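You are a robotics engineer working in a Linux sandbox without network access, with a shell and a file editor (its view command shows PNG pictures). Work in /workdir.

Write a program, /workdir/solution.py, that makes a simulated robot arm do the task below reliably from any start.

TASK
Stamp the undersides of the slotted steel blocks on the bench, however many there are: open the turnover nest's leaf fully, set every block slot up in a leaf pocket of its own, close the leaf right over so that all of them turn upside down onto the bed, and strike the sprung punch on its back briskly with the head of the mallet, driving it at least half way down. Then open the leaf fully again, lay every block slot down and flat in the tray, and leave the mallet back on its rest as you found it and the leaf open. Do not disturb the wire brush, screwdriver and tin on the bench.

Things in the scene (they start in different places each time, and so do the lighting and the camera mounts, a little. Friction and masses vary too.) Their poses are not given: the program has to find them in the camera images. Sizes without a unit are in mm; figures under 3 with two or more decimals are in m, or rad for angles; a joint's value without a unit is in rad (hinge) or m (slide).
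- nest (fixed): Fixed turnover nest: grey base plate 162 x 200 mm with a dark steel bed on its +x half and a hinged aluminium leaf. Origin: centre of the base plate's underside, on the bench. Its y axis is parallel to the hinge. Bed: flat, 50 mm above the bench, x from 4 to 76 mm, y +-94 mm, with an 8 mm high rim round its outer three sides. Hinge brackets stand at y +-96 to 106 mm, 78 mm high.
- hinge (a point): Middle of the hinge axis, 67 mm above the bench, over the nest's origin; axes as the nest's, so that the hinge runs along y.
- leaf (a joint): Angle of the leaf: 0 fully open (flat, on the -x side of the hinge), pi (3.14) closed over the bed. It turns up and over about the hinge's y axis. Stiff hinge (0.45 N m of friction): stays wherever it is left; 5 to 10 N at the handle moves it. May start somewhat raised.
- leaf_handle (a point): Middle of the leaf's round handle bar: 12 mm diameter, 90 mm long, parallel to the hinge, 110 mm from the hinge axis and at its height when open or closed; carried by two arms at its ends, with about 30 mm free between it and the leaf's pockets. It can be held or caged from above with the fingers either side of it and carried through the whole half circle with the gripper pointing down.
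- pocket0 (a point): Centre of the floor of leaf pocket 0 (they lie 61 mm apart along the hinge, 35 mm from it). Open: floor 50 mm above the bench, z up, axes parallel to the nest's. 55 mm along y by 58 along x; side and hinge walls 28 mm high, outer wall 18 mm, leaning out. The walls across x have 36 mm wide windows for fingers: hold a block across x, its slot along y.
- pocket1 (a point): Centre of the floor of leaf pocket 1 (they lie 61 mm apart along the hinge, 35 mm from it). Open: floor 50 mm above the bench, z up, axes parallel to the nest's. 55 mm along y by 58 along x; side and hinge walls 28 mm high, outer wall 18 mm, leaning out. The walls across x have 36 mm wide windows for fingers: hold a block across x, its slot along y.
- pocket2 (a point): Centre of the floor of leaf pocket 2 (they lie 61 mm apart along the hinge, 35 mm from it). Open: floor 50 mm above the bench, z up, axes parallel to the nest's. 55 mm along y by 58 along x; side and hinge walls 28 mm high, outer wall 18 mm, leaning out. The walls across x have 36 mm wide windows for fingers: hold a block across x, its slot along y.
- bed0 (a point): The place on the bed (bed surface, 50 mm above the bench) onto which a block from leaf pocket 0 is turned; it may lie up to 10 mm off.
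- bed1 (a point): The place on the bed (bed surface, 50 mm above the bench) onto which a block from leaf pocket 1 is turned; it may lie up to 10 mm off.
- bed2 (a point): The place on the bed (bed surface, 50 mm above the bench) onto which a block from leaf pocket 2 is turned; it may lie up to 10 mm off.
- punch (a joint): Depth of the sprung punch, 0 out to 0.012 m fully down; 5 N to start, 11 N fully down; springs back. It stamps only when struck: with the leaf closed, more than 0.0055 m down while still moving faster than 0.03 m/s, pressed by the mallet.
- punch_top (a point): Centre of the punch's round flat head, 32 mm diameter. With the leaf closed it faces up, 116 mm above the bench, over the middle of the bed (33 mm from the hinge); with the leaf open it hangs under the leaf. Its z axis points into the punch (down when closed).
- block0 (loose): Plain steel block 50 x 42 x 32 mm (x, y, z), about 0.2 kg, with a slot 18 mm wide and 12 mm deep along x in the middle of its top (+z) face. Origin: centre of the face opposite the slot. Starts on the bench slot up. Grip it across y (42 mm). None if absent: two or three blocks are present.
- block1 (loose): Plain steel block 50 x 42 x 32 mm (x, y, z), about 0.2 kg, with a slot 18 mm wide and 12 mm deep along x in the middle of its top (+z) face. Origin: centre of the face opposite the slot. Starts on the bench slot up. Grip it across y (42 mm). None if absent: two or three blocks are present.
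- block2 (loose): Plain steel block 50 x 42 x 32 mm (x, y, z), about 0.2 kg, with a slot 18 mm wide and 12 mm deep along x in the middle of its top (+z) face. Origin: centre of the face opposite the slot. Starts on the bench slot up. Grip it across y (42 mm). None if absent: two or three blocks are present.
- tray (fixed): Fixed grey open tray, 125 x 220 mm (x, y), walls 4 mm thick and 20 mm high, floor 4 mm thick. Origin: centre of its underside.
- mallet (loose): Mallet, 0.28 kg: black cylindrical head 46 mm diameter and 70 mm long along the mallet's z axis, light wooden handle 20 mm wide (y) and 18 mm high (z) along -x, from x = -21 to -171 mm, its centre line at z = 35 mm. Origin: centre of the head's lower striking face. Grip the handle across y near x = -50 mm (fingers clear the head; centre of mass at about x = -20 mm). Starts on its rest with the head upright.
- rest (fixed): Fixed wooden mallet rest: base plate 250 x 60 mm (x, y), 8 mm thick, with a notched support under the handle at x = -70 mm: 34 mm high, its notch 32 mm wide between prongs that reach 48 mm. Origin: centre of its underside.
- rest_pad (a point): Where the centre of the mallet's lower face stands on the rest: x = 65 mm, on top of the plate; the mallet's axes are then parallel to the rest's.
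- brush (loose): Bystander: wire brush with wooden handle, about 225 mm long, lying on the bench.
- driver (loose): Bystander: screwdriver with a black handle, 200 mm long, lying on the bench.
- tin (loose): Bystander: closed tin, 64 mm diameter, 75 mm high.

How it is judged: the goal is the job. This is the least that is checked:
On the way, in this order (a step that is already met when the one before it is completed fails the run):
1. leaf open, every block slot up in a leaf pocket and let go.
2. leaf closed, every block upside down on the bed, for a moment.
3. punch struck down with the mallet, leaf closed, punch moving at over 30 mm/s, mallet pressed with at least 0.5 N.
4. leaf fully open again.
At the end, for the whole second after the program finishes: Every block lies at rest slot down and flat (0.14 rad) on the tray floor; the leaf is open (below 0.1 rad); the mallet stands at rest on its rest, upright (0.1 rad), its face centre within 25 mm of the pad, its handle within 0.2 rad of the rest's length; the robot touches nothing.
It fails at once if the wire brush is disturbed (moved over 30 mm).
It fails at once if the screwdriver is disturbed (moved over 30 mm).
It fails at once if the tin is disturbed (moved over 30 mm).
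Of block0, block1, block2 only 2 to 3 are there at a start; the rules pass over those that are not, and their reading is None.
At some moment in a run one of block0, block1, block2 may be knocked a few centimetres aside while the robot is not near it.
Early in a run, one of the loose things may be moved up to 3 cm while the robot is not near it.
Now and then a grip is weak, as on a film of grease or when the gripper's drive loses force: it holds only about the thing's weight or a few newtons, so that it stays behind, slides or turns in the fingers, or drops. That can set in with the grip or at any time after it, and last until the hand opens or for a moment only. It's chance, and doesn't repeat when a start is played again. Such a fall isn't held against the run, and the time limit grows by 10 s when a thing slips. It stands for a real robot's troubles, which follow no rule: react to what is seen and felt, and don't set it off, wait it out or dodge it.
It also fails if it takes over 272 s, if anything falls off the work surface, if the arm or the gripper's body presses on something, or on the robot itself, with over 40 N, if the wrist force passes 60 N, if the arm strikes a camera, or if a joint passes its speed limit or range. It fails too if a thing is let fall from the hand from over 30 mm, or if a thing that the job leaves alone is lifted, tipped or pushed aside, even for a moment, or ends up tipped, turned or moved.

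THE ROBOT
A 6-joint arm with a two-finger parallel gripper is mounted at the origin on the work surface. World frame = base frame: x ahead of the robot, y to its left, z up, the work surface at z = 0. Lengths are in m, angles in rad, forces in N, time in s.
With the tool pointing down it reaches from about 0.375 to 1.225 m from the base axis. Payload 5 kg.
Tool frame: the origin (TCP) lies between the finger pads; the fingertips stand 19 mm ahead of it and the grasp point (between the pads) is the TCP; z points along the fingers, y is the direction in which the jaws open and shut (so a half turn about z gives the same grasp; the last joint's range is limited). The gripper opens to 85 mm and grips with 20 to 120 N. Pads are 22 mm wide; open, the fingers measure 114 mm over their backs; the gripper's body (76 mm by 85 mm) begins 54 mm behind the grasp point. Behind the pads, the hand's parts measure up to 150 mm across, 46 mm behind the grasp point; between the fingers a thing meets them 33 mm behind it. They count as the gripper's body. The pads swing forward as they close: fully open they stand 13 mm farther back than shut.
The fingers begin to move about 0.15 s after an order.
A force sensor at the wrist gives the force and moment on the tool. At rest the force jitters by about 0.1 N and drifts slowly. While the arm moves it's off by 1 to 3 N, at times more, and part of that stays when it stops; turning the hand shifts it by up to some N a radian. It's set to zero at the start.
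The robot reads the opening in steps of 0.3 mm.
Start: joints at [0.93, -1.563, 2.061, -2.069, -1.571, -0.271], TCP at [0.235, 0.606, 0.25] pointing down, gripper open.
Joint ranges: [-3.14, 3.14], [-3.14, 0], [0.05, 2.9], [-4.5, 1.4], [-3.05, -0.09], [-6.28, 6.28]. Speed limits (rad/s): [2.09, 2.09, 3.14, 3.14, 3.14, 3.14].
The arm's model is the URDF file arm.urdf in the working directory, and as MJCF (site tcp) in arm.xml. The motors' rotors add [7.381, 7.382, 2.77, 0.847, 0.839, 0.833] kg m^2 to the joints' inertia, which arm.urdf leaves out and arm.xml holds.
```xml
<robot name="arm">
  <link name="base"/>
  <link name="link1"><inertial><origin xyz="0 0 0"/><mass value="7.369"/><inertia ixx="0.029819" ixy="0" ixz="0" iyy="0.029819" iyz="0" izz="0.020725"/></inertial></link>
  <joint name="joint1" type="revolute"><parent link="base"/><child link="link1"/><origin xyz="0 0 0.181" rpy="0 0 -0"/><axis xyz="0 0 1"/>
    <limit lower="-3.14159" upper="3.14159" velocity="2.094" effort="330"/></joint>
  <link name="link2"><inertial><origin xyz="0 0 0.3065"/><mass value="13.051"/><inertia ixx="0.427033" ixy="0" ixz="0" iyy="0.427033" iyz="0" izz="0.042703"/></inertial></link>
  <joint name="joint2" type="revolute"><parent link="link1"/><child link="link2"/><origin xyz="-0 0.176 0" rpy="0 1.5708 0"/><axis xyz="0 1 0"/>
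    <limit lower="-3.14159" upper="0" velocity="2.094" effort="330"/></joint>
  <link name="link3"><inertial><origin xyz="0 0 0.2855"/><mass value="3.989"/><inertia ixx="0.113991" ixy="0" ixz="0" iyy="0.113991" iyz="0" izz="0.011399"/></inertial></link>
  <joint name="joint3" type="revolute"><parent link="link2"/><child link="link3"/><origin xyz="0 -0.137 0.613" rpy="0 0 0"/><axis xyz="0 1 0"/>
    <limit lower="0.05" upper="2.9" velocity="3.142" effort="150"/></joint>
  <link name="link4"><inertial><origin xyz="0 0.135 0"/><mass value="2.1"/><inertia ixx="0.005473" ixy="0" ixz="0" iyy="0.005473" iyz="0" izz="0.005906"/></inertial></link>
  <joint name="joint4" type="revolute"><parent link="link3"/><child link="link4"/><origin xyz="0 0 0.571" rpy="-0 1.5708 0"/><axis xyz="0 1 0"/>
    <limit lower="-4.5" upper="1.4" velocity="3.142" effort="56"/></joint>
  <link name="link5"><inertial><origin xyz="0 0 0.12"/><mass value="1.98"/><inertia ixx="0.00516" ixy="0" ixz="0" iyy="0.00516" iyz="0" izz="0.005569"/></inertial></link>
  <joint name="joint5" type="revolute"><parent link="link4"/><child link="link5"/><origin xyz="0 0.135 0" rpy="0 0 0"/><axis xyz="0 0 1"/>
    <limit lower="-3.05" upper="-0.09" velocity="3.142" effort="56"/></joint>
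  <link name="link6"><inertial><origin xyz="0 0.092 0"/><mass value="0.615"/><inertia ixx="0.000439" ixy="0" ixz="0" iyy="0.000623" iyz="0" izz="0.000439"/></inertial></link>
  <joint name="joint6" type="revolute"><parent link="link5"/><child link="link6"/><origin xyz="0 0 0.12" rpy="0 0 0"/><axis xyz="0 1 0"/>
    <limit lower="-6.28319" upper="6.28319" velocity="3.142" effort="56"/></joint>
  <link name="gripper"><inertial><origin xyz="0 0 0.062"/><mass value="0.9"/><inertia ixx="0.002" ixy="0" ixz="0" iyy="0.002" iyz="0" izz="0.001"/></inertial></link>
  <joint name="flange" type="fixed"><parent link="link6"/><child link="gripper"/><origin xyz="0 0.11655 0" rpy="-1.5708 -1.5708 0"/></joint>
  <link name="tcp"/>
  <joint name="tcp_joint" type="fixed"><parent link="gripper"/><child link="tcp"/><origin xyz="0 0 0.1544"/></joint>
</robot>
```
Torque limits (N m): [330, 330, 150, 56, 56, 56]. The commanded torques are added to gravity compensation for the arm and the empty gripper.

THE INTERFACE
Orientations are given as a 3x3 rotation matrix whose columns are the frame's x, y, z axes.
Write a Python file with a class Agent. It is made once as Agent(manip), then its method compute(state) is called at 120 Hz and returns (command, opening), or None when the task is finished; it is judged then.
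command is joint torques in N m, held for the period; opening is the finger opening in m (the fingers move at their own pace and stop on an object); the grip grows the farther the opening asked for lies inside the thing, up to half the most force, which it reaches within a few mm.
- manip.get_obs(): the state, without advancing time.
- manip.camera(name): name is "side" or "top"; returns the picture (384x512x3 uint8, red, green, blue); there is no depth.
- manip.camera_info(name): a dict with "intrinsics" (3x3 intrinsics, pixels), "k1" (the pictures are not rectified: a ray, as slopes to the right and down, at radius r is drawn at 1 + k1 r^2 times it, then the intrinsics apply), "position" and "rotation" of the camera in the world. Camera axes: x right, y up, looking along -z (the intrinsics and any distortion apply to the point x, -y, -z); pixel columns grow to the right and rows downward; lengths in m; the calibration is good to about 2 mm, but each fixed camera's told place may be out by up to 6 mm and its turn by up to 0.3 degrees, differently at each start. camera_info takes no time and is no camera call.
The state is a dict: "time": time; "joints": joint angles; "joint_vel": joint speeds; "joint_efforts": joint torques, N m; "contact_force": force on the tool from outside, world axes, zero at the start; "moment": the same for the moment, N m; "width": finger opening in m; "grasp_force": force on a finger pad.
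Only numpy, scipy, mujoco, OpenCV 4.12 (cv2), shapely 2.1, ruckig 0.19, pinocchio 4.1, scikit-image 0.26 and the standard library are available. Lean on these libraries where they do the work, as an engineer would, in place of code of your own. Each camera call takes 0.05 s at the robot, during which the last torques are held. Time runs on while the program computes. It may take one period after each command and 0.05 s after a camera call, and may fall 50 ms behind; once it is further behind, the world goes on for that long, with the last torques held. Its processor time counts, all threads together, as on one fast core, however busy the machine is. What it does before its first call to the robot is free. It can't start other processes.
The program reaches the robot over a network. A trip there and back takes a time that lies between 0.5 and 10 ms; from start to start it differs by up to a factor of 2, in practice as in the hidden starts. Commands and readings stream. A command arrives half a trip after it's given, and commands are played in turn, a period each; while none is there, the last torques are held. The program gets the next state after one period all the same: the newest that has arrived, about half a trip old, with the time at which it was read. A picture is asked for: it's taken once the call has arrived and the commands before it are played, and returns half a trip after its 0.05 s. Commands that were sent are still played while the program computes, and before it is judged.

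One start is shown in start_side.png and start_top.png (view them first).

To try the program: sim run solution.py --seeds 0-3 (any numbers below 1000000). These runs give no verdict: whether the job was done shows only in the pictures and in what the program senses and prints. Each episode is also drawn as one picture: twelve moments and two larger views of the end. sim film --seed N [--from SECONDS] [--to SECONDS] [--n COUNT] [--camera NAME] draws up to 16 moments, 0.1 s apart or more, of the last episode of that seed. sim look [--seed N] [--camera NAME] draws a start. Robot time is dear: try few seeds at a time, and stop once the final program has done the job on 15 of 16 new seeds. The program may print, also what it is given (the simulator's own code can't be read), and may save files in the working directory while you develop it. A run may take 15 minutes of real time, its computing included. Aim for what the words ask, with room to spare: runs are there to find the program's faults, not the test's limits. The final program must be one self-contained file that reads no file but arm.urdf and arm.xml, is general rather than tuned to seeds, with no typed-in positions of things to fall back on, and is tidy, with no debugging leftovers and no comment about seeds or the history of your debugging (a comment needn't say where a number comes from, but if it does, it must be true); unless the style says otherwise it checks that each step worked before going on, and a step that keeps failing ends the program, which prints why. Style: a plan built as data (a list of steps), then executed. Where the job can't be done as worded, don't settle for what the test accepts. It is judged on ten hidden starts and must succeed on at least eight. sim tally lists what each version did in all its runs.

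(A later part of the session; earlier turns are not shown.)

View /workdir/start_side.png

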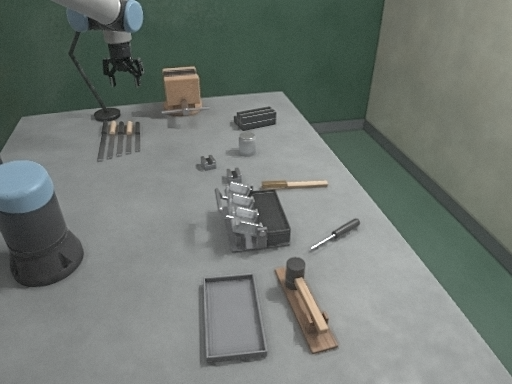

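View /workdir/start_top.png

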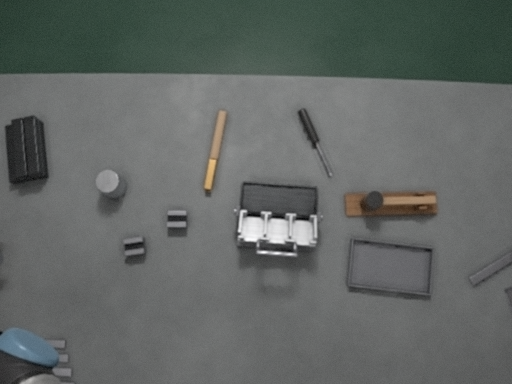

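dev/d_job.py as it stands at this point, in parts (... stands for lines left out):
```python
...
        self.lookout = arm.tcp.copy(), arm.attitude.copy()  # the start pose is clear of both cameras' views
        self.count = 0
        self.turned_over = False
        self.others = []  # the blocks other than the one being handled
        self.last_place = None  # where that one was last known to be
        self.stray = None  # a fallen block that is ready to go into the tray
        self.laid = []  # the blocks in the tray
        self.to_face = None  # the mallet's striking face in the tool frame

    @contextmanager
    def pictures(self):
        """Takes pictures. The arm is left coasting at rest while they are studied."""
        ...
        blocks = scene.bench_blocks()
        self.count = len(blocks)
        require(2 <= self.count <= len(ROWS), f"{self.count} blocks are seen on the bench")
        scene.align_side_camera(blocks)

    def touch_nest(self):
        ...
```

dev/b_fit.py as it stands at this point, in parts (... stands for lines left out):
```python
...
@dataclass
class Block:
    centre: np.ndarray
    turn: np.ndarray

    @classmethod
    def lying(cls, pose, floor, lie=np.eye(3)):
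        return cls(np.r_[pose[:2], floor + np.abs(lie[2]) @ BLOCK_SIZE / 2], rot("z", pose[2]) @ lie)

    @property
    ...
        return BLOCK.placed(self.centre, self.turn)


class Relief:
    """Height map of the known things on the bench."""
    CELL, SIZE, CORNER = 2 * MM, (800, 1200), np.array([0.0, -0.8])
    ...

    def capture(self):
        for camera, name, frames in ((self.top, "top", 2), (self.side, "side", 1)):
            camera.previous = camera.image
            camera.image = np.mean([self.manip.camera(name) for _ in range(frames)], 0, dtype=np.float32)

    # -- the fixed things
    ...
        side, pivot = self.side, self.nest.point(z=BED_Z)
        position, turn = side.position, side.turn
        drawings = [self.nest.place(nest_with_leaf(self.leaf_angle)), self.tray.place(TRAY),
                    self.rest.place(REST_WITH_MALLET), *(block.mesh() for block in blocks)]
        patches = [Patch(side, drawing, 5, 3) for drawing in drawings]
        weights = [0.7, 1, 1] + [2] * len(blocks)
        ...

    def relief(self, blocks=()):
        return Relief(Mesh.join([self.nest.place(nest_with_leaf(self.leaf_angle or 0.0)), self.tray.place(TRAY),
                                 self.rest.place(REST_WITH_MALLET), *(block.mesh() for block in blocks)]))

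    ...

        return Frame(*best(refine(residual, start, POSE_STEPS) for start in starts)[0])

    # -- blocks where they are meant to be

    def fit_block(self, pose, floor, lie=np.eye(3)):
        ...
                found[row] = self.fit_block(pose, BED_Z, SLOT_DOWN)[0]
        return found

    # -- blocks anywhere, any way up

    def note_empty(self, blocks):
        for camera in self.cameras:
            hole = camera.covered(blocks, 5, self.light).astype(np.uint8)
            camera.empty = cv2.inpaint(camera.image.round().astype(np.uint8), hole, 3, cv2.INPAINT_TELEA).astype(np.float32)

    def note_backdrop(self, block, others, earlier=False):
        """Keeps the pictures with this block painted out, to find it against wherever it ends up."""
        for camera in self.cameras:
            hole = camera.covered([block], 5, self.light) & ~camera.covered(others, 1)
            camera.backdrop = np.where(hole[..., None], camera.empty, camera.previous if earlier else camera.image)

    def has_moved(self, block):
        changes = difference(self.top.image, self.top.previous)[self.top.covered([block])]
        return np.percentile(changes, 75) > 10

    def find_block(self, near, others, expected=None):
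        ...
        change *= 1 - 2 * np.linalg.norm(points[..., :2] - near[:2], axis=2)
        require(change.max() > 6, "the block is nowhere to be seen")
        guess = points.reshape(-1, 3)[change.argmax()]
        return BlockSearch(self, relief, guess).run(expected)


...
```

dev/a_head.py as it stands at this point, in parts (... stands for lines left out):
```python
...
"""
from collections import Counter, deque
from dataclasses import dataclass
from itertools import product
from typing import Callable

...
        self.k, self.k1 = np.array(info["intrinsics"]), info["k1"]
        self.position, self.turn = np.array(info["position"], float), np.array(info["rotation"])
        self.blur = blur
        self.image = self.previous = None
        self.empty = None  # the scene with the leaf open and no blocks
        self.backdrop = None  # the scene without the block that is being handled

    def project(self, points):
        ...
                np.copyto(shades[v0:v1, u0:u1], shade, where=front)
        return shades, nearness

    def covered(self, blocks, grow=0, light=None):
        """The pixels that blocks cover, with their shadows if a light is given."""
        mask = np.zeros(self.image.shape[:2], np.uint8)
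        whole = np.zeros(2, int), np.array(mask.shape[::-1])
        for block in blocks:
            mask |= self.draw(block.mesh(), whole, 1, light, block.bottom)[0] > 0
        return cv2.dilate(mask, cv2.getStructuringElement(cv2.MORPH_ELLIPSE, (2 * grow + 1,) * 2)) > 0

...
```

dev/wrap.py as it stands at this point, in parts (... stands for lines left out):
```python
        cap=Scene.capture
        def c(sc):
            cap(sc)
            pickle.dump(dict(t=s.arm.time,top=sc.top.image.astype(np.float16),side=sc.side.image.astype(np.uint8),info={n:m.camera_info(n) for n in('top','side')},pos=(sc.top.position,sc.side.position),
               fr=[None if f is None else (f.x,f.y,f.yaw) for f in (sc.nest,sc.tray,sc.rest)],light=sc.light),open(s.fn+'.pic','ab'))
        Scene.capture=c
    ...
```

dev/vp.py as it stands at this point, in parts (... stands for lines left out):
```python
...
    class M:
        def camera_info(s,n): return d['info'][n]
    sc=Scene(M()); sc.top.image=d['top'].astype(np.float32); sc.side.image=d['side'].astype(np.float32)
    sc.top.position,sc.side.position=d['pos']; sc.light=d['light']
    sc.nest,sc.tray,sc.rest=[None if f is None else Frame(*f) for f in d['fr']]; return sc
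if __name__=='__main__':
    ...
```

```bash
cd /workdir; python - <<'E'
s=open('dev/d_job.py').read()
a=s.index("@dataclass\nclass Grasp"); b=s.index("class Job:")
s=s[:a]+'''@dataclass
class Grasp:
    """A grasp from above across one axis of a block."""
    block: Block
    axis: int
    tcp: np.ndarray
    yaw: float
    overlap: float  # height over which the pads meet the block

    @classmethod
    def across(cls, axis, block, relief):
        """The most central grasp for which the hand has room, or else the least cramped."""
        jaws = block.turn[:, axis]
        yaw, half = np.arctan2(jaws[1], jaws[0]) + QUARTER, (BLOCK_SIZE[axis] + PLAY) / 2

        def shifted(shift):
            tool = Frame(*Frame(*block.centre[:2], yaw).point(shift)[:2], yaw)

            def ground(inner, outer, half_width):
                return max(relief.under(tool.point(0, side * (inner + outer) / 2), (half_width, (outer - inner) / 2), yaw).max()
                           for side in (-1, 1))

            height = max(block.bottom + TIP + 2 * MM, block.centre[2] + 5 * MM,
                         ground(half - 0.006, half + 0.008, 0.012) + TIP,  # fingertips
                         ground(half, half + 0.028, 0.016) - 0.012,  # links
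                         ground(half, 0.075, 0.02) - 0.04,  # knuckles
                         ground(0.0, 0.044, 0.04) - 0.05)  # body
            overlap = block.centre[2] + min(block.height / 2, 0.025) - (height - TIP)
            return cls(block, axis, tool.point(z=height), yaw, overlap - 0.05 * max(abs(jaws[2]) - 0.2, 0))

        return max((shifted(shift * MM) for shift in (0, 4, -4, 8, -8)), key=lambda grasp: min(grasp.overlap, 0.02))

    @property
    def possible(self):
        return self.overlap > 0.012


'''+s[b:]
a=s.index("    @contextmanager"); b=s.index("    def look(")
s=s[:a]+s[b:]
s=s.replace('''        self.to_face = None  # the mallet's striking face in the tool frame
''','''        self.in_hand = None  # origin of the held thing in the tool frame
        self.mallet_fell_at = None
''').replace("self.others = []  #","self.blocks = []  # all blocks, as last seen\n        self.others = []  #")
s=s.replace("blocks = scene.bench_blocks()\n        self.count = len(blocks)","self.blocks = scene.bench_blocks()\n        self.count = len(self.blocks)").replace("align_side_camera(blocks)","align_side_camera(self.blocks)")
a=s.index("    def turn_leaf(")
s=s[:a]+'''    def turn_leaf(self, target):
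        """Carries the leaf over by its handle, then presses it home, which also shows that it is there."""
        arm, scene = self.arm, self.scene
        if scene.leaf_angle is None:
            yield from self.look()
            scene.find_leaf()
        angle, scene.leaf_angle = scene.leaf_angle, None
        if abs(target - angle) > 0.25:
            yield from self.carry_leaf(angle, target)
            yield from arm.move(np.r_[self.handle(target)[:2], arm.goal[2]])
        else:
            arm.opening = 0.0
            over = np.r_[self.handle(target)[:2], self.handle(angle)[2] + 0.036]
            yield from arm.travel(over, arm.heading(scene.nest.yaw + QUARTER), CLEAR_Z)
        yield from arm.fingers(0.0)
        require(arm.width < 4 * MM, "the leaf's handle slid up between the fingers")
        gap = yield from arm.land(HINGE_Z + BAR / 2 + TIP, 15.0)
        require(gap is not None, "the leaf's handle is not near its stop")
        yield from arm.to_height(arm.goal[2] + 0.008)
        scene.leaf_angle = abs(target - np.arcsin(max(gap, 0) / HANDLE_RADIUS))
        require(gap < 3 * MM, f"the leaf's handle stops {gap / MM:.0f} mm short", Jammed)

    def carry_leaf(self, start, target):
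        arm, nest = self.arm, self.scene.nest
        yield from self.reach(self.handle(start), arm.heading(nest.yaw + QUARTER), BAR, 0.03, "the leaf's handle")
        yield from arm.wait(0.1)
        bias = np.mean(arm.forces, 0)
        yield from arm.grip(BAR, squeeze=1.2 * MM, firm=8.0)
        rolled, pressure = 0.0, deque([arm.grasp_force], maxlen=50)

        def swing(first, last, speed):
            def path(share):
                # The bar rolls on the pads as it turns, so the hand gives way up and down to the radial force.
                # It is held lightly near the stops and only caged in between.
                nonlocal rolled
                angle = first + share * (last - first)
                outward = (arm.force - bias) @ nest.along(-np.cos(angle), 0, np.sin(angle))
                rolled = np.clip(rolled + 0.0012 * DT * outward * np.sin(angle), -2 * MM, 11 * MM)
                arm.goal = self.handle(angle) + rolled * UP
                arm.opening = BAR + (1.0 if np.sin(angle) > 0.85 else -1.2) * MM
                pressure.append(arm.grasp_force)

            def halt():
                return max(pressure) < 0.3 or (last == end and arm.force[2] - bias[2] > 14)

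            yield from arm.follow(path, abs(last - first) * HANDLE_RADIUS, speed, 0.25, halt)
            require(max(pressure) >= 0.3, "the leaf's handle slipped out of the hand")

        if target > start:
            stages = [] if self.turned_over else [(TIPPING[0], 0.1), (TIPPING[1], 0.025)]
            stages += [(target - 0.33, 0.1), (target - 0.04, 0.025)]
        else:
            stages = [(target + 0.12, 0.1), (target + 0.04, 0.025)]
        end, sense = stages[-1][0], np.sign(target - start)
        for angle, speed in stages:
            if (angle - start) * sense > 0:
                yield from swing(start, angle, speed)
                start = angle
        self.turned_over |= sense > 0
        yield from arm.release(0.024)
        yield from arm.to_height(arm.goal[2] - rolled + 0.033)

    # -- the blocks

    def reach(self, tcp, turn, width, depth, name, height=CLEAR_Z):
        """Brings the open fingers down either side of a thing, feeling the way for the last depth."""
        arm = self.arm
        arm.opening = width + PLAY
        yield from arm.travel(tcp - depth * turn[:, 2], turn, height)
        touch = yield from arm.feel(depth * turn[:, 2], 4.5)
        require(touch is None, f"the fingers did not pass {name}")

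    def pick(self, grasp, height=CLEAR_Z):
        arm, block, width = self.arm, grasp.block, BLOCK_SIZE[grasp.axis]
        depth = block.bottom + block.height + TIP + 3 * MM - grasp.tcp[2]
        yield from self.reach(grasp.tcp, arm.heading(grasp.yaw), width, max(depth, 0.01), "the block", height)
        yield from arm.grip(width, BLOCK_WEIGHT)
        self.in_hand = (block.centre - grasp.tcp) @ arm.turn

    def set_down(self, centre, turn, height, guard):
        """Carries the block to a place and feels its way down. Returns by how much it lands too high."""
        seat = centre - turn @ self.in_hand
        yield from self.arm.travel(seat + guard * UP, turn, height, 0.4)
        gap = yield from self.arm.land(seat[2])
        require(gap is not None, "the block meets nothing to stand on")
        return gap

    def let_go(self):
        arm = self.arm
        yield from arm.release(arm.held + 0.014)
        yield from arm.move(arm.goal - 0.04 * arm.turn[:, 2], speed=0.2)

    @contextmanager
    def handling(self, block, unplanned=False):
        """Reports a failure as a lost block, unless the block can only have stayed where it was."""
        try:
            yield
        except StepFailed as reason:
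            held = self.arm.held is not None
            self.last_place = self.arm.tcp if held else block.centre
            if unplanned or (held and np.linalg.norm(self.arm.tcp - block.centre) > 0.062):
                raise Lost(reason) from None
            raise

    def choose(self, blocks, placed):
        """The grasp across y for whichever block is easiest to get at."""
        def others(block):
            return [other for other in blocks + placed if other is not block]

        grasp = max((Grasp.across(1, block, self.scene.relief(others(block))) for block in blocks),
                    key=lambda grasp: min(grasp.overlap, 0.02))
        self.others, self.last_place = others(grasp.block), grasp.block.centre
        self.scene.note_backdrop(grasp.block, self.others)
        return grasp

    def account_for(self, blocks):
        """Checks that no block is missing, and prepares the search for it if one is."""
        if len(blocks) < self.count:
            self.others = blocks
            self.last_place = max((old.centre for old in self.blocks),
                                  key=lambda old: min([np.linalg.norm(old - new.centre) for new in blocks] + [1]))
            self.scene.note_missing(blocks)
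            raise Lost(f"only {len(blocks)} of {self.count} blocks are to be seen")
        require(len(blocks) == self.count, f"{len(blocks)} blocks are seen in place of {self.count}")
        self.blocks = blocks

    def look_at_pockets(self):
        scene = self.scene
        yield from self.look()
        loaded, waiting = scene.pocket_blocks(), scene.bench_blocks()
        if scene.top.empty is None:
            scene.note_empty(waiting)
        self.account_for([*loaded.values(), *waiting])
        return loaded, waiting

    def load_pocket(self, number):
        """Sets one more block into a pocket, unless that many are in them already."""
        arm, nest = self.arm, self.scene.nest
        loaded, waiting = yield from self.look_at_pockets()
        if len(loaded) >= number:
            return
        grasp = self.choose(waiting, list(loaded.values()))
        require(grasp.possible, "the block is hemmed in", Lost)
        seat = min((nest.point(POCKET_X, row, BED_Z + BLOCK_SIZE[2] / 2) for row in ROWS if row not in loaded),
                   key=lambda seat: np.linalg.norm(seat - grasp.tcp))
        with self.handling(grasp.block):
            yield from self.pick(grasp)
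            height = CARRY_Z
            for offset in (0, 3, -3, 6, -6):
                gap = yield from self.set_down(seat + nest.along(0, offset * MM), arm.heading(nest.yaw + QUARTER),
                                               height, POCKET_DEPTH + (0.028 if arm.faltered else 0.006))
                print('insert',offset,round(gap,4))
                if gap < POCKET_DEPTH - 4 * MM:
                    break
                height = arm.goal[2] + 6 * MM
            else:
                raise StepFailed("the block does not go into the pocket")
            yield from self.let_go()
        self.last_place = seat
        require(gap < 8 * MM, "the block may not lie flat in its pocket", Lost)

    def check_pockets(self):
        loaded, _ = yield from self.look_at_pockets()
        require(len(loaded) == self.count, f"{len(loaded)} of {self.count} blocks are in the pockets")
        self.blocks = [Block.lying([*self.scene.nest.point(-POCKET_X, row)[:2], 0], BED_Z) for row in loaded]

    def centre_blocks(self):
        """Slides the blocks on the bed to where the leaf can close over them."""
        arm, nest = self.arm, self.scene.nest
        yield from self.look()
        blocks = self.scene.bed_blocks()
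        print('bed',[(nest.local(b.centre)[:2].round(4),round(wrap(b.yaw-nest.yaw-QUARTER,np.pi),3)) for b in blocks])
        require(len(blocks) == self.count, f"{len(blocks)} of {self.count} blocks are on the bed")
        places = np.array([nest.local(block.centre) for block in blocks])
        rows = min(permutations(ROWS, self.count), key=lambda rows: np.sum((places[:, 1] - rows) ** 2))
        height = CLEAR_Z
        for n, (block, (x, y, z), row) in enumerate(zip(blocks, places, rows)):
            if x > 0.040 or abs(y - row) > 2.5 * MM or abs(wrap(block.yaw - nest.yaw - QUARTER, np.pi)) > 0.08:
                yield from self.pick(Grasp.across(1, block, self.scene.relief(blocks[:n] + blocks[n + 1:])), height)
                turn, blocks[n] = arm.heading(nest.yaw + QUARTER), Block.lying(
                    [*nest.point(0.036, row)[:2], nest.yaw + QUARTER], BED_Z, SLOT_DOWN)
                yield from arm.move(blocks[n].centre - turn @ self.in_hand + MM * UP, turn, 0.05)
                yield from self.let_go()
                height = arm.goal[2]

    def look_at_tray(self):
        """Returns the blocks that are still on the bed, and follows those in the tray if they were knocked."""
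        scene = self.scene
        for n, block in enumerate(self.laid):
            if scene.has_moved(block):
                self.others = self.laid[:n] + self.laid[n + 1:]
                scene.note_backdrop(block, self.others, earlier=True)
                self.last_place = self.laid.pop(n).centre
                raise Lost("a block in the tray has moved")

    def in_tray(self, block):
        x, y, _ = self.scene.tray.local(block.centre)
        return block.faces(-1) and abs(x) < 0.04 and abs(y) < 0.088 and abs(block.bottom - TRAY_Z) < 5 * MM

    def tray_places(self):
        """Places for a block in the tray, those with room for it and the fingers first."""
        tray, relief = self.scene.tray, self.scene.relief(self.laid)
        places = [tray.point(x, y, TRAY_Z + BLOCK_SIZE[2] / 2) for x in (0, -0.015, 0.015)
                  for y in (-0.068, 0, 0.068, *np.arange(-0.074, 0.075, 0.0074))]
        return sorted(places, key=lambda place: relief.under(place, (0.038, 0.03), tray.yaw).max() > 0.01)

    def unload(self, number):
        """Lays one more block in the tray, unless that many are in it already."""
        arm, scene = self.arm, self.scene
        if len(self.laid) >= number:
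            return
        grasp, self.stray = self.stray, None
        unplanned = grasp is not None
        if not unplanned:
            yield from self.look()
            waiting = scene.bed_blocks()
            self.account_for(waiting + self.laid)
            grasp = self.choose(waiting, self.laid)
            require(grasp.possible, "the block is hemmed in", Lost)
        seat, turn = self.tray_places()[0], arm.heading(scene.tray.yaw + QUARTER)
        with self.handling(grasp.block, unplanned):
            yield from self.pick(grasp)
            gap = yield from self.set_down(seat, turn, CARRY_Z, 0.036)
            print('tray',round(gap,4))
            require(gap < 0.026, "something is in the way in the tray")
            yield from self.let_go()
        self.last_place = seat
        yield from self.look()
        block = scene.find_block(seat, self.others, Block.lying([*seat[:2], scene.tray.yaw + QUARTER], TRAY_Z, SLOT_DOWN))
        require(self.in_tray(block), "the block does not lie slot down in the tray", Lost)
        self.laid.append(block)
        self.look_at_tray()

    def recover_block(self, slot):
        """Finds a stray block and brings it to lie slot up (1) or down (-1) where the plan can use it."""
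        scene, expected = self.scene, None
        for _ in range(5):
            yield from self.look()
            block = scene.find_block(self.last_place, self.others, expected)
            self.last_place, relief = block.centre, scene.relief(self.others)
            grasps = [Grasp.across(axis, block, relief) for axis in range(3)]
            if slot > 0 and block.faces(slot):
                x, _, z = scene.nest.local(block.centre)
                seated = abs(x - POCKET_X) < 0.012 and abs(block.bottom - BED_Z) < 5 * MM
                usable = seated or (block.bottom < 3 * MM and grasps[1].possible)
                if usable and len(scene.pocket_blocks()) + len(scene.bench_blocks()) == self.count:
                    return
            elif slot < 0 and self.in_tray(block):
                return self.laid.append(block)
            elif slot < 0 and block.faces(slot) and grasps[1].possible:
                self.stray = grasps[1]
                return
            grasps = [grasp for grasp in grasps if abs(block.turn[2, grasp.axis]) < 0.65]
            rolling = [g for g in grasps if g.axis < 2 and g.possible and block.level and not block.faces(slot)]
            with self.handling(block, unplanned=True):
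                expected = yield from self.set_aside(rolling[0] if rolling else max(grasps, key=lambda g: g.overlap),
                                                     slot if rolling else 0)
            self.last_place = expected.centre
        raise StepFailed("the block does not come to lie the right way up")

    def set_aside(self, grasp, slot):
        """Puts a block on a bare part of the bench, rolled over one edge towards slot up (1) or down (-1)
        or not at all (0). Returns how it should lie then."""
        arm, block, spot = self.arm, grasp.block, self.scene.free_spot()
        yield from self.pick(grasp)
        jaws = block.turn[:, grasp.axis]
        turns = [rot("z", spot.yaw - np.arctan2(jaws[1], jaws[0]) + flip) for flip in (0, np.pi)]
        level = min(turns, key=lambda turn: slot * (turn @ block.turn[:, 2]) @ spot.along(0, 1))
        lean = spin(-abs(slot) * ROLL * spot.along(1, 0)) @ level
        upright, leaning = level @ arm.turn, lean @ arm.turn
        centre = spot.point(z=Block(block.centre, lean @ block.turn).height / 2)
        yield from arm.travel(spot.point(z=0.09), upright, max(CARRY_Z, arm.goal[2] + 0.06), 0.4)
        yield from arm.move(centre - leaning @ self.in_hand + 0.03 * UP, leaning, 0.3)
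        yield from self.set_down(centre, leaning, 0.0, 0.03)
        yield from self.let_go()
        yield from arm.move(spot.point(0, 0.03, CLEAR_Z), upright, 0.4)
        landed = rot("z", -spot.yaw) @ lean @ block.turn
        lie = max((rot("z", flip) @ lie for lie in LIES for flip in (0, np.pi)), key=lambda lie: np.sum(lie * landed))
        return Block.lying([*spot.point(0, 0.008 * abs(slot))[:2], spot.yaw], 0.0, lie)

    # -- the mallet

    def take_mallet(self):
        arm = self.arm
        yield from self.look()
        face, turn = self.scene.find_mallet(self.mallet_fell_at)
        require(turn[2, 2] > 0.8, "the mallet lies on its side, and this hand cannot stand it up")
        jaws = np.cross(UP, turn[:, 0])
        jaws /= np.linalg.norm(jaws)
        yaw = np.arctan2(turn[1, 0], turn[0, 0])
        hand = spin(-np.arcsin(turn[2, 0]) * jaws) @ arm.heading(yaw)
        tcp = face + turn @ (-MALLET_GRIP, 0, HANDLE_Z)
        self.mallet_fell_at = tcp
        yield from self.reach(tcp, hand, HANDLE_WIDTH + 0.008, 0.033, "the mallet's handle", max(CLEAR_Z, tcp[2] + 0.06))
        yield from arm.grip(HANDLE_WIDTH, MALLET_WEIGHT)
        self.in_hand = (face - tcp) @ hand
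        self.in_hand[1] = 0.0

    def carry_mallet(self, face, guard):
        """Brings the mallet, lying as on its rest, over a place. Returns the TCP's height for that place."""
        arm, rest = self.arm, self.scene.rest
        turn = pointing_down(rest.yaw + (0 if self.in_hand[0] > 0 else np.pi))
        seat = face - turn @ self.in_hand
        yield from arm.travel(np.r_[seat[:2], MALLET_Z], turn, MALLET_Z, 0.4)
        yield from arm.to_height(seat[2] + (0.045 if arm.faltered else guard))  # a mallet that slipped hangs lower
        return seat[2]

    def strike(self):
        arm = self.arm
        height = yield from self.carry_mallet(self.scene.nest.point(*PUNCH), 0.008)
        gap = yield from arm.land(height, 2.5)
        print('punch',gap)
        require(gap is not None and abs(gap) < 3 * MM, "the mallet has moved in the hand")
        height += gap
        yield from arm.to_height(height + 0.03)
        yield from arm.wait(0.15)
        bias, trace, arm.faltered = np.mean(arm.forces, 0)[2], [], False

        def record():
            trace.append((height - arm.tcp[2], -arm.jacobian[2] @ arm.speeds, arm.force[2] - bias))

        yield from arm.to_height(height - STROKE, speed=0.2, acceleration=4.0, until=record)
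        yield from arm.to_height(height + 0.02, speed=0.2, acceleration=2.0, until=record)
        depth, speed, force = np.transpose(trace)
        brisk = speed[depth > 6 * MM].max(initial=0)
        print(f"         struck {depth.max() / MM:.1f} mm deep, {brisk:.2f} m/s at half way, {force.max():.1f} N")
        require(brisk > 0.07 and force.max() > 8 and not arm.faltered, "the blow was too weak")

    def return_mallet(self):
        arm = self.arm
        if arm.held is None:
            return
        height = yield from self.carry_mallet(self.scene.rest.point(PAD_X, 0, PLATE_Z), 0.02)
        gap = yield from arm.land(height, 4.5)
        print('rest',gap)
        require(gap is not None, "the mallet meets nothing to stand on")
        yield from arm.release(0.04)
        yield from arm.to_height(arm.goal[2] + 0.05, speed=0.2)
        self.mallet_fell_at = None if gap < 2 * MM else arm.goal

    def check_mallet(self):
        yield from self.look()
        rest = self.scene.rest
        face, turn = self.scene.find_mallet(self.mallet_fell_at)
        print('mallet',rest.local(face).round(4),(turn[:,0]@rest.along(1,0)).round(4))
        require(np.linalg.norm(face - rest.point(PAD_X, 0, PLATE_Z)) < 0.008 and turn[2, 2] > np.cos(0.07)
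                and turn[:, 0] @ rest.along(1, 0) > np.cos(0.08), "the mallet is not properly on its rest")

    def check_result(self):
        yield from self.look()
        self.scene.find_leaf()
        require(self.scene.leaf_angle < 0.08, "the leaf is not open")
        require(len(self.laid) == self.count and not self.scene.bed_blocks(), "not all blocks are in the tray")

    def back_off(self):
        """Gets the hand clear after a failure. A block is set down where it is; the mallet stays in the hand."""
        arm = self.arm
        yield from arm.wake()
        if arm.held == HANDLE_WIDTH:
            self.mallet_fell_at = arm.tcp
            if not arm.lost_hold():
                return
        if arm.lost_hold():
            arm.held = None
        elif arm.held in BLOCK_SIZE:
            yield from arm.to_height(arm.tcp[2] + 2 * MM)
            yield from arm.feel(-arm.tcp[2] * UP, 3.5)
        yield from arm.release(arm.width + 0.012)
        yield from arm.move(arm.goal - 0.04 * arm.turn[:, 2], speed=0.2)
        yield from arm.move(np.r_[arm.goal[:2], max(arm.goal[2], CLEAR_Z)], Rotation.align_vectors(-UP, arm.turn[:, 2])[0].as_matrix() @ arm.turn, 0.4)


# ---------------------------------------------------------------- the plan

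@dataclass
class Step:
    name: str
    action: Callable
    arguments: tuple = ()
    remedies: dict = field(default_factory=dict)  # kind of failure -> steps to run before the next try
    retry_from: str = ""  # the step to go back to after a failure, if not this one


def make_plan(count):
    blocks = range(1, count + 1)
    open_leaf = Step("open the leaf", Job.turn_leaf, (0.0,))
    take_mallet = Step("take the mallet", Job.take_mallet)
    return_mallet = Step("put the mallet back", Job.return_mallet, remedies={StepFailed: [take_mallet]})
    slot_up = {Lost: [Step("recover the block slot up", Job.recover_block, (1,))]}
    slot_down = {Lost: [Step("recover the block slot down", Job.recover_block, (-1,))]}
    unjam = {Jammed: [open_leaf, Step("centre the blocks on the bed", Job.centre_blocks)]}
    return [
        Step("touch the nest", Job.touch_nest),
        open_leaf,
        *[Step(f"load block {n}", Job.load_pocket, (n,), slot_up) for n in blocks],
        Step("check the pockets", Job.check_pockets, (), slot_up, retry_from=f"load block {count}"),
        Step("close the leaf", Job.turn_leaf, (np.pi,), unjam),
        take_mallet,
        Step("strike the punch", Job.strike, (), {StepFailed: [return_mallet, take_mallet]}),
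        return_mallet,
        open_leaf,
        *[Step(f"unload block {n}", Job.unload, (n,), slot_down) for n in blocks],
        Step("check the mallet", Job.check_mallet, (), {StepFailed: [take_mallet, return_mallet]}),
        Step("check the result", Job.check_result, (), {StepFailed: [open_leaf]}, retry_from=f"unload block {count}"),
    ]


def execute(job, plan, tries=5):
    """Runs the steps in turn. Returns whether all of them worked."""
    names, failures, index = [step.name for step in plan], Counter(), 0
    while index < len(plan):
        step = plan[index]
        try:
            yield from step.action(job, *step.arguments)
        except StepFailed as failure:
            print(f"{job.arm.time:5.1f} s  {step.name}: {failure}")
            failures[index] += 1
            with suppress(StepFailed):
                yield from job.back_off()
            if failures[index] == tries:
                print(f"Giving up: '{step.name}' failed {tries} times, last because {failure}.")
                return False
            for kind, remedy in step.remedies.items():
                if isinstance(failure, kind) and not (yield from execute(job, remedy, tries)):
                    return False
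            if step.retry_from:
                index = names.index(step.retry_from)
        else:
            print(f"{job.arm.time:5.1f} s  {step.name}: done")
            index += 1
    return True


class Agent:
    def __init__(self, manip):
        self.model = mujoco.MjModel.from_xml_path("arm.xml")
        self.model.opt.gravity[:] = 0  # the robot compensates gravity itself
        self.manip, self.arm, self.program = manip, None, None

    def run(self):
        job = Job(self.arm, Scene(self.manip))
        if (yield from execute(job, [Step("survey the bench", Job.survey)])):
            if (yield from execute(job, make_plan(job.count))):
                print(f"Finished: {job.count} blocks stamped and laid in the tray.")

    def compute(self, state):
        if self.arm is None:
            self.arm = Arm(self.model, state)
            self.program = self.run()
        self.arm.sense(state)
        try:
            next(self.program)
        except StopIteration:
            return None
        return self.arm.torque(), self.arm.opening
'''
s=s.replace('''    def look_at_tray(self):
        """Returns the blocks that are still on the bed, and follows those in the tray if they were knocked."""
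        scene = self.scene
        for n, block in enumerate(self.laid):
            if scene.has_moved(block):
                self.others = self.laid[:n] + self.laid[n + 1:]
                scene.note_backdrop(block, self.others, earlier=True)
                self.last_place = self.laid.pop(n).centre
                raise Lost("a block in the tray has moved")
''','''    def follow_knocks(self):
        """Finds a block in the tray anew if it has moved since the last pictures."""
        for n, block in enumerate(self.laid):
            if self.scene.has_moved(block):
                self.others = self.laid[:n] + self.laid[n + 1:]
                self.scene.note_missing(self.others)
                self.last_place = self.laid.pop(n).centre
                raise Lost("a block in the tray has moved")
''').replace("        self.laid.append(block)\n        self.look_at_tray()\n","        self.laid.append(block)\n        self.follow_knocks()\n")
open('dev/d_job.py','w').write(s)

s=open('dev/b_fit.py').read()
s=s.replace("def note_backdrop(self, block, others, earlier=False):","def note_backdrop(self, block, others):").replace("camera.previous if earlier else camera.image)","camera.image)")
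s=s.replace('''    def has_moved''','''    def note_missing(self, blocks):
        """Makes backdrops that hold only these blocks, to find another against."""
        for camera in self.cameras:
            camera.backdrop = np.where(camera.covered(blocks, 1, self.light)[..., None], camera.image, camera.empty)

    def has_moved''')
s=s.replace('''        changes = difference(self.top.image, self.top.previous)[self.top.covered([block])]
        return np.percentile(changes, 75) > 10''','''        """Whether the block's place has changed since the pictures in which it was last seen."""
        changes = difference(self.top.image, block.seen_in)[self.top.covered([block])]
        return np.percentile(changes, 80) > 12''').replace("            camera.previous = camera.image\n","")
s=s.replace("    turn: np.ndarray\n\n    @classmethod\n    def lying","    turn: np.ndarray\n    seen_in: np.ndarray = None  # the top picture in which it was found\n\n    @classmethod\n    def lying")
s=s.replace("return BlockSearch(self, relief, guess).run(expected)","return replace(BlockSearch(self, relief, guess).run(expected), seen_in=self.top.image)")
a=s.index("    def bed_blocks"); b=s.index("    # -- blocks anywhere")
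s=s[:a]+'''    def bed_blocks(self):
        """The blocks that show a plain face on the dark bed."""
        middle, cell = self.nest.point(0.04), 2 * MM
        view = brightness(self.top.plan_view(BED_Z + BLOCK_SIZE[2], middle, (0.038, 0.096), self.nest.yaw, cell))
        bright = cv2.blur(np.minimum(view - np.percentile(view[4:], 15), 0.9), (25, 21))
        bright[:10], bright[-10:], bright[:, :11], bright[:, -11:] = 0, 0, 0, 0
        found = []
        while bright.max() > 0.4:
            row, column = np.unravel_index(bright.argmax(), bright.shape)
            x, y = (middle + self.nest.along(*(np.array([row, column]) - np.array(bright.shape) // 2) * cell))[:2]
            fit = self.fit_block([x, y, self.nest.yaw + QUARTER], BED_Z, SLOT_DOWN)
            if fit[1] > 0.35:
                fit = best([fit] + [self.fit_block([x, y, self.nest.yaw + yaw], BED_Z, SLOT_DOWN) for yaw in (0, 1, -1)])
            print('   bedfit',round(bright.max(),2),round(fit[1],2))
            found.append(fit[0])
            bright[:, max(column - 21, 0):column + 22] = 0
        return sorted(found, key=lambda block: self.nest.local(block.centre)[1])

'''+s[b:]
a=s.index("    def find_mallet"); b=s.index("    # -- blocks where")
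s=s[:a]+'''    def find_mallet(self, fell_at=None):
        """Centre of the mallet's face, and its attitude. It is sought on its rest unless it fell somewhere."""
        rest = self.rest.place(REST)
        near = self.rest.point() if fell_at is None else fell_at
        starts = [(*self.rest.point(PAD_X)[:2], self.rest.yaw), *MALLET_LOOK.search(self.top, near, (0.28, 0.28), 3, 0.02)[:, :3]]
        on_rest = [p for p in starts if abs(self.rest.local(np.r_[p[:2], 0])[1]) < 0.03 and abs(wrap(p[2] - self.rest.yaw)) < 0.3]
        patch = Patch(self.top, Mesh.join([rest] + [stand(MALLET, p, PLATE_Z) for p in on_rest]), 5, reading=wood_tones)

        def residual(pose):
            return patch.residual(Mesh.join([rest, stand(MALLET, pose, PLATE_Z)]))

        pose, _ = best(refine(residual, start, POSE_STEPS) for start in on_rest)
        gain = np.std(residual(pose)) / np.std(patch.residual(rest))
        print('   mallet gain',round(gain,2))
        if gain < 0.7:
            return np.r_[pose[:2], PLATE_Z], rot("z", pose[2])
        return self.find_fallen_mallet(starts[1:])

    def find_fallen_mallet(self, starts):
        relief = Relief(Mesh.join([self.nest.place(nest_with_leaf(self.leaf_angle or 0.0)), self.tray.place(TRAY),
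                                   self.rest.place(REST)]))
        fits = []
        for start in starts:
            frame = Frame(*start)
            head, tail = (relief.under(frame.point(x), (0.015, 0.012), frame.yaw).max() for x in (0, -0.155))
            room = frame.place(Mesh.box("room", (-185, 40), (-45, 45), (min(head, tail) / MM, max(head, tail) / MM + 75)))
            for camera in self.cameras:
                camera.backdrop = camera.without_mallet
            patches = [Patch(camera, room, 3, 2, surroundings=relief.mesh) for camera in self.cameras]

            def residual(centre, turn):
                mesh = MALLET.placed(centre - HANDLE_Z * turn[:, 2], turn)
                return np.concatenate([patch.residual(mesh, self.light, min(head, tail)) for patch in patches])

            bare = residual(-UP, np.eye(3))
            for roll, height in ((0, HANDLE_Z), (QUARTER, 0.023)):
                turn = rot("z", frame.yaw) @ rot("y", -np.arctan2(head + height - tail - 0.012, 0.17)) @ rot("x", roll)
                p, cost = refine(lambda p: residual(p[:3], spin(p[3:]) @ turn), [*frame.point(z=head + height), 0, 0, 0],
                                 [2 * MM] * 3 + [0.04] * 3, 16)
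                fits.append(((p[:3], spin(p[3:]) @ turn), (cost - misfit(bare)) * len(bare)))
        print('   fallen mallet',[(f[0][0].round(3),f[0][1][2].round(2),round(f[1])) for f in fits])
        centre, turn = best(fits)[0]
        return centre - HANDLE_Z * turn[:, 2], turn

    def note_without_mallet(self, face, turn):
        for camera in self.cameras:
            camera.without_mallet = camera.painted_out(camera.covered([MALLET.placed(face, turn)], 1))

'''+s[b:]
s=s.replace('''            hole = camera.covered(blocks, 5, self.light).astype(np.uint8)
            camera.empty = cv2.inpaint(camera.image.round().astype(np.uint8), hole, 3, cv2.INPAINT_TELEA).astype(np.float32)''','''            camera.empty = camera.painted_out(camera.covered(meshes(blocks), 5, self.light))''')
s=s.replace("camera.covered([block], 5, self.light) & ~camera.covered(others, 1)","camera.covered([block.mesh()], 5, self.light) & ~camera.covered(meshes(others), 1)").replace("camera.covered(blocks, 1, self.light)","camera.covered(meshes(blocks), 1, self.light)").replace("self.top.covered([block])","self.top.covered([block.mesh()])")
s=s.replace("*(block.mesh() for block in blocks)","*meshes(blocks)").replace("class Relief:","def meshes(blocks):\n    return [block.mesh() for block in blocks]\n\n\nclass Relief:")
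s=s.replace('''        if gain < 0.7:
''','''        if gain < 0.7:
            if fell_at is None:
                self.note_without_mallet(np.r_[pose[:2], PLATE_Z], rot("z", pose[2]))
''').replace("        return self.find_fallen_mallet","        require(self.top.without_mallet is not None, \"the mallet is not on its rest\")\n        return self.find_fallen_mallet")
open('dev/b_fit.py','w').write(s)

s=open('dev/a_head.py').read()
s=s.replace("from dataclasses import dataclass","from contextlib import contextmanager, suppress\nfrom dataclasses import dataclass, field, replace").replace("import product","import permutations, product")
s=s.replace("self.image = self.previous = None","self.image = None").replace("        self.backdrop = None  # the scene without the block that is being handled","        self.without_mallet = None\n        self.backdrop = None  # the scene without the thing that is sought")
s=s.replace('def covered(self, blocks, grow=0, light=None):\n        """The pixels that blocks cover','def covered(self, things, grow=0, light=None):\n        """The pixels that meshes cover').replace("for block in blocks:\n            mask |= self.draw(block.mesh(), whole, 1, light, block.bottom)[0] > 0","for mesh in things:\n            mask |= self.draw(mesh, whole, 1, light, mesh.quads[..., 2].min())[0] > 0")
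s=s.replace('''

def grid(''','''
    def painted_out(self, hole):
        picture = self.image.round().astype(np.uint8)
        return cv2.inpaint(picture, hole.astype(np.uint8), 3, cv2.INPAINT_TELEA).astype(np.float32)


def grid(''')
s=s.replace("POCKET_X, ROWS = -0.035, (-0.061, 0.0, 0.061)","POCKET_X, POCKET_DEPTH, ROWS = -0.035, 0.028, (-0.061, 0.0, 0.061)")
s=s.replace("CLEAR_Z =",'''STROKE = 0.0115  # commanded depth of the blow; the arm yields about 1 mm of it
PLAY = 0.018  # how much wider than a thing the fingers open to pass it
CARRY_Z = 0.132  # TCP height at which a block clears the nest even if it has slid to the fingertips
MALLET_Z = 0.192  # TCP height at which the mallet clears the punch even if its head has dropped
CLEAR_Z =''')
open('dev/a_head.py','w').write(s)

s=open('dev/c_arm.py').read()
s=s.replace('''        self.coasting = False
        self.forces''','''        self.faltered = False  # whether the grip on it has been weak at any time
        self.coasting = False
        self.forces''')
s=s.replace('''state["time"], state["width"]
''','''state["time"], state["width"]
        self.grasp_force = state["grasp_force"]
        self.faltered |= self.held is not None and self.grasp_force < 45
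''')
s=s.replace('''    def lost_hold''','''    def wake(self):
        if self.coasting:
            yield from self.wait(0.05)
            self.resume()

    def lost_hold''')
s=s.replace('''        if self.goal[2] < height - MM:
            yield from self.to_height(height)
        yield from self.move(np.r_[goal[:2], max(height, goal[2])], turn, speed)
''','''        yield from self.wake()
        if self.goal[2] < height - MM:
            yield from self.to_height(height)
        yield from self.move(np.r_[goal[:2], max(height, goal[2])], turn, speed)
''').replace("threshold=3.0, speed=0.02)","threshold, speed=0.025)")
a=s.index("    def land(");b=s.index("    def release")
s=s[:a]+'''    def land(self, height, threshold=3.5):
        """Goes down to a surface expected at this TCP height. Returns how much higher it was met, or None."""
        yield from self.wait(0.15)
        rest = np.mean(self.forces, 0)[2]
        for end, speed in ((height + 3 * MM, 0.025), (height - 7 * MM, 0.01)):
            if end < self.goal[2]:
                touch = yield from self.to_height(end, speed=speed, acceleration=0.5,
                                                  until=lambda: self.force[2] - rest > threshold)
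                if touch is not None:
                    return touch[2] - height
        return None

    def grip(self, width, weight=0.0, squeeze=8 * MM, firm=45.0):
        """Closes gently on a thing, and takes hold again if the grip feels weak."""
        for _ in range(3):
            for opening in np.arange(self.opening, width - squeeze, -0.04 * DT):
                self.opening = opening
                yield
            yield from self.fingers(width - squeeze)
            require(abs(self.width - width) < 3.5 * MM,
                    f"the fingers closed to {self.width / MM:.0f} mm, not {width / MM:.0f}")
            if self.grasp_force > firm:
                self.held, self.push, self.faltered = width, weight * UP, False
                return
            print('   regrip',self.grasp_force)
            yield from self.fingers(width + 0.012)
        raise StepFailed("the grip stays weak")

'''+s[b:]
open('dev/c_arm.py','w').write(s)
E
cat > dev/exp.py <<'E'

# development only: put a block in awkward places, then let the recovery deal with it
def misplace(job, kind):
    arm, sc = job.arm, job.scene
    loaded, waiting = yield from job.look_at_pockets()
    g = job.choose(waiting, list(loaded.values()))
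    if kind == 'flip':
        job.last_place = g.block.centre
        yield from job.recover_block(-1); job.stray=None
        return
    if kind == 'end':
        e = yield from job.set_aside(g, -1); job.last_place = e.centre; return
    yield from job.pick(g)
    n, t = sc.nest, sc.tray
    p, yaw = {'divider': (n.point(-.035, .012, .094), n.yaw+QUARTER+.1), 'traywall': (t.point(.05, .05, .036), t.yaw+.5),
              'rim': (n.point(.045, .078, .074), n.yaw+1.2), 'wall2': (n.point(-.012, .05, .094), n.yaw+1.9),
              'tray': (t.point(.02, -.03, .02), t.yaw+.7)}[kind]
    yield from job.set_down(p, arm.heading(yaw), CARRY_Z, .01)
    yield from job.let_go(); job.last_place = p
_mp=make_plan
def make_plan(c):
    P=_mp(c)[:2]
    for k in KINDS: P+=[Step('misplace '+k,misplace,(k,)),Step('recover',Job.recover_block,(1,))]
    return P
E
cat > dev/run.sh <<'E'
#!/bin/bash
cd /workdir; cat dev/a_head.py dev/b_fit.py dev/c_arm.py dev/d_job.py > solution.py; cat solution.py > dev/try.py
[ -n "$EXP" ] && { echo "KINDS='$KINDS'.split()" >> dev/try.py; cat dev/$EXP.py >> dev/try.py; }
cat dev/wrap.py >> dev/try.py
for s in "$@"; do rm -f data/run_*; sim run dev/try.py --seeds $s | tee data/r$s.txt; mv data/run_*.log data/r$s.log; mv data/run_*.pic data/r$s.pic; done
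E
sed -i "s/pos=(sc.top.position,sc.side.position),/pos=(sc.top.position,sc.side.position),turn=sc.side.turn,bd=[None if k.backdrop is None else k.backdrop.astype(np.float16) for k in sc.cameras],/" dev/wrap.py
sed -i "s/sc.light=d\['light'\]/sc.light=d['light']; sc.side.turn=d.get('turn',sc.side.turn)\n    for c,b in zip(sc.cameras,d.get('bd',())): c.backdrop=None if b is None else b.astype(np.float32)/" dev/vp.py
cat dev/a_head.py dev/b_fit.py dev/c_arm.py dev/d_job.py > solution.py
cat > dev/t3.py <<'E'
from vp import *
import time
np.set_printoptions(precision=4,suppress=True,linewidth=200)
P=pics(1); sc=scene(P[1]); sc.leaf_angle=0; b=sc.bench_blocks(); t=time.time(); sc.align_side_camera(b); print(time.time()-t); sc.note_empty(b); print(len(b),sc.free_spot())
def show(i):
    sc.top.image=P[i]['top'].astype(np.float32); sc.side.image=P[i]['side'].astype(np.float32)
print([Grasp.across(1,x,sc.relief()).tcp for x in b])
sc.note_backdrop(b[0],b[1:]); t=time.time(); sc.find_block(b[0].centre+.03,b[1:]); print(b[0].centre,time.time()-t)
show(4); print(sc.pocket_blocks().keys())
show(5); bb=sc.bed_blocks(); print([Grasp.across(1,x,sc.relief()).tcp for x in bb])
show(6); sc.leaf_angle=np.pi; print(sc.find_mallet()); t=time.time(); print(sc.find_fallen_mallet(MALLET_LOOK.search(sc.top, sc.rest.point(), (0.28, 0.28), 3, 0.02)[:, :3]),time.time()-t); sc.leaf_angle=0
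show(7); bb=sc.bed_blocks(); sc.note_backdrop(bb[0],bb[1:]);t=time.time(); sc.find_block(bb[0].centre,bb[1:]);print(bb[0].centre,time.time()-t)
show(8); t=time.time(); x=sc.find_block(sc.tray.point(0,-.068),bb[1:]); print(sc.tray.local(x.centre),time.time()-t); show(9); print(sc.has_moved(x)); sc.bed_blocks(); show(11); print(sc.bed_blocks())
E
OMP_NUM_THREADS=1 python dev/t3.py
```

```text
0.5497231483459473
3 Frame(x=np.float64(0.28564975083233807), y=np.float64(0.29411599726880405), yaw=np.float64(0.7999999999999992))
[array([0.5137, 0.3683, 0.021 ]), array([0.5526, 0.2675, 0.021 ]), array([0.4386, 0.2692, 0.021 ])]
   search [(array([0., 0., 1.]), 0.623), (array([-1. ,  0.3,  0. ]), 0.629), (array([ 0.,  0., -1.]), 0.645), (array([0.3, 1. , 0. ]), 0.648)] [0.523 0.365 0.016] [0. 0. 1.]
[0.5137 0.3683 0.016 ] 0.5333449840545654
dict_keys([-0.061, 0.0, 0.061])
   bedfit 0.88 0.24
   bedfit 0.87 0.23
   bedfit 0.86 0.16
[array([ 0.6347, -0.0085,  0.077 ]), array([0.6287, 0.0495, 0.077 ]), array([0.6126, 0.1087, 0.077 ])]
   mallet gain 0.48
(array([ 0.6222, -0.2324,  0.008 ]), array([[ 0.0552, -0.9985,  0.    ],
       [ 0.9985,  0.0552,  0.    ],
       [ 0.    ,  0.    ,  1.    ]]))
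   fallen mallet [(array([ 0.622, -0.235,  0.041]), array([-0.06, -0.07,  1.  ]), -39050), (array([ 0.624, -0.233,  0.034]), array([-0.2 ,  0.98,  0.03]), -27905), (array([ 0.624, -0.233,  0.041]), array([-0.03, -0.09,  1.  ]), -40112), (array([ 0.628, -0.234,  0.031]), array([-0.09,  0.99,  0.12]), -27764), (array([ 0.612, -0.426,  0.043]), array([0.14, 0.06, 0.99]), -16936), (array([ 0.613, -0.429,  0.033]), array([0.1 , 1.  , 0.02]), -14482)]
(array([ 0.6269, -0.2342,  0.0058]), array([[ 0.0534, -0.9946, -0.0892],
       [ 0.9983,  0.0509,  0.0298],
       [-0.0251, -0.0907,  0.9956]])) 1.1456732749938965
   bedfit 0.89 0.22
   bedfit 0.89 0.15
   bedfit 0.88 0.19
   search [(array([ 0.,  0., -1.]), 0.214), (array([-1. , -0.2,  0. ]), 0.318), (array([1. , 0.2, 0. ]), 0.324), (array([ 0.,  0., -1.]), 0.368), ('free', 0.214)] [ 0.624 -0.01   0.066] [ 0.  0. -1.]
[ 0.6242 -0.0102  0.066 ] 1.7917044162750244
   search [(array([ 0.,  0., -1.]), 0.402), (array([ 0.,  0., -1.]), 0.508), (array([-1. , -0.1,  0. ]), 0.586), (array([ 1., -0.,  0.]), 0.593)] [ 0.47  -0.346  0.02 ] [ 0.  0. -1.]
[ 0.0017 -0.0643  0.02  ] 0.8218700885772705
False
   bedfit 0.76 0.19
[]
```

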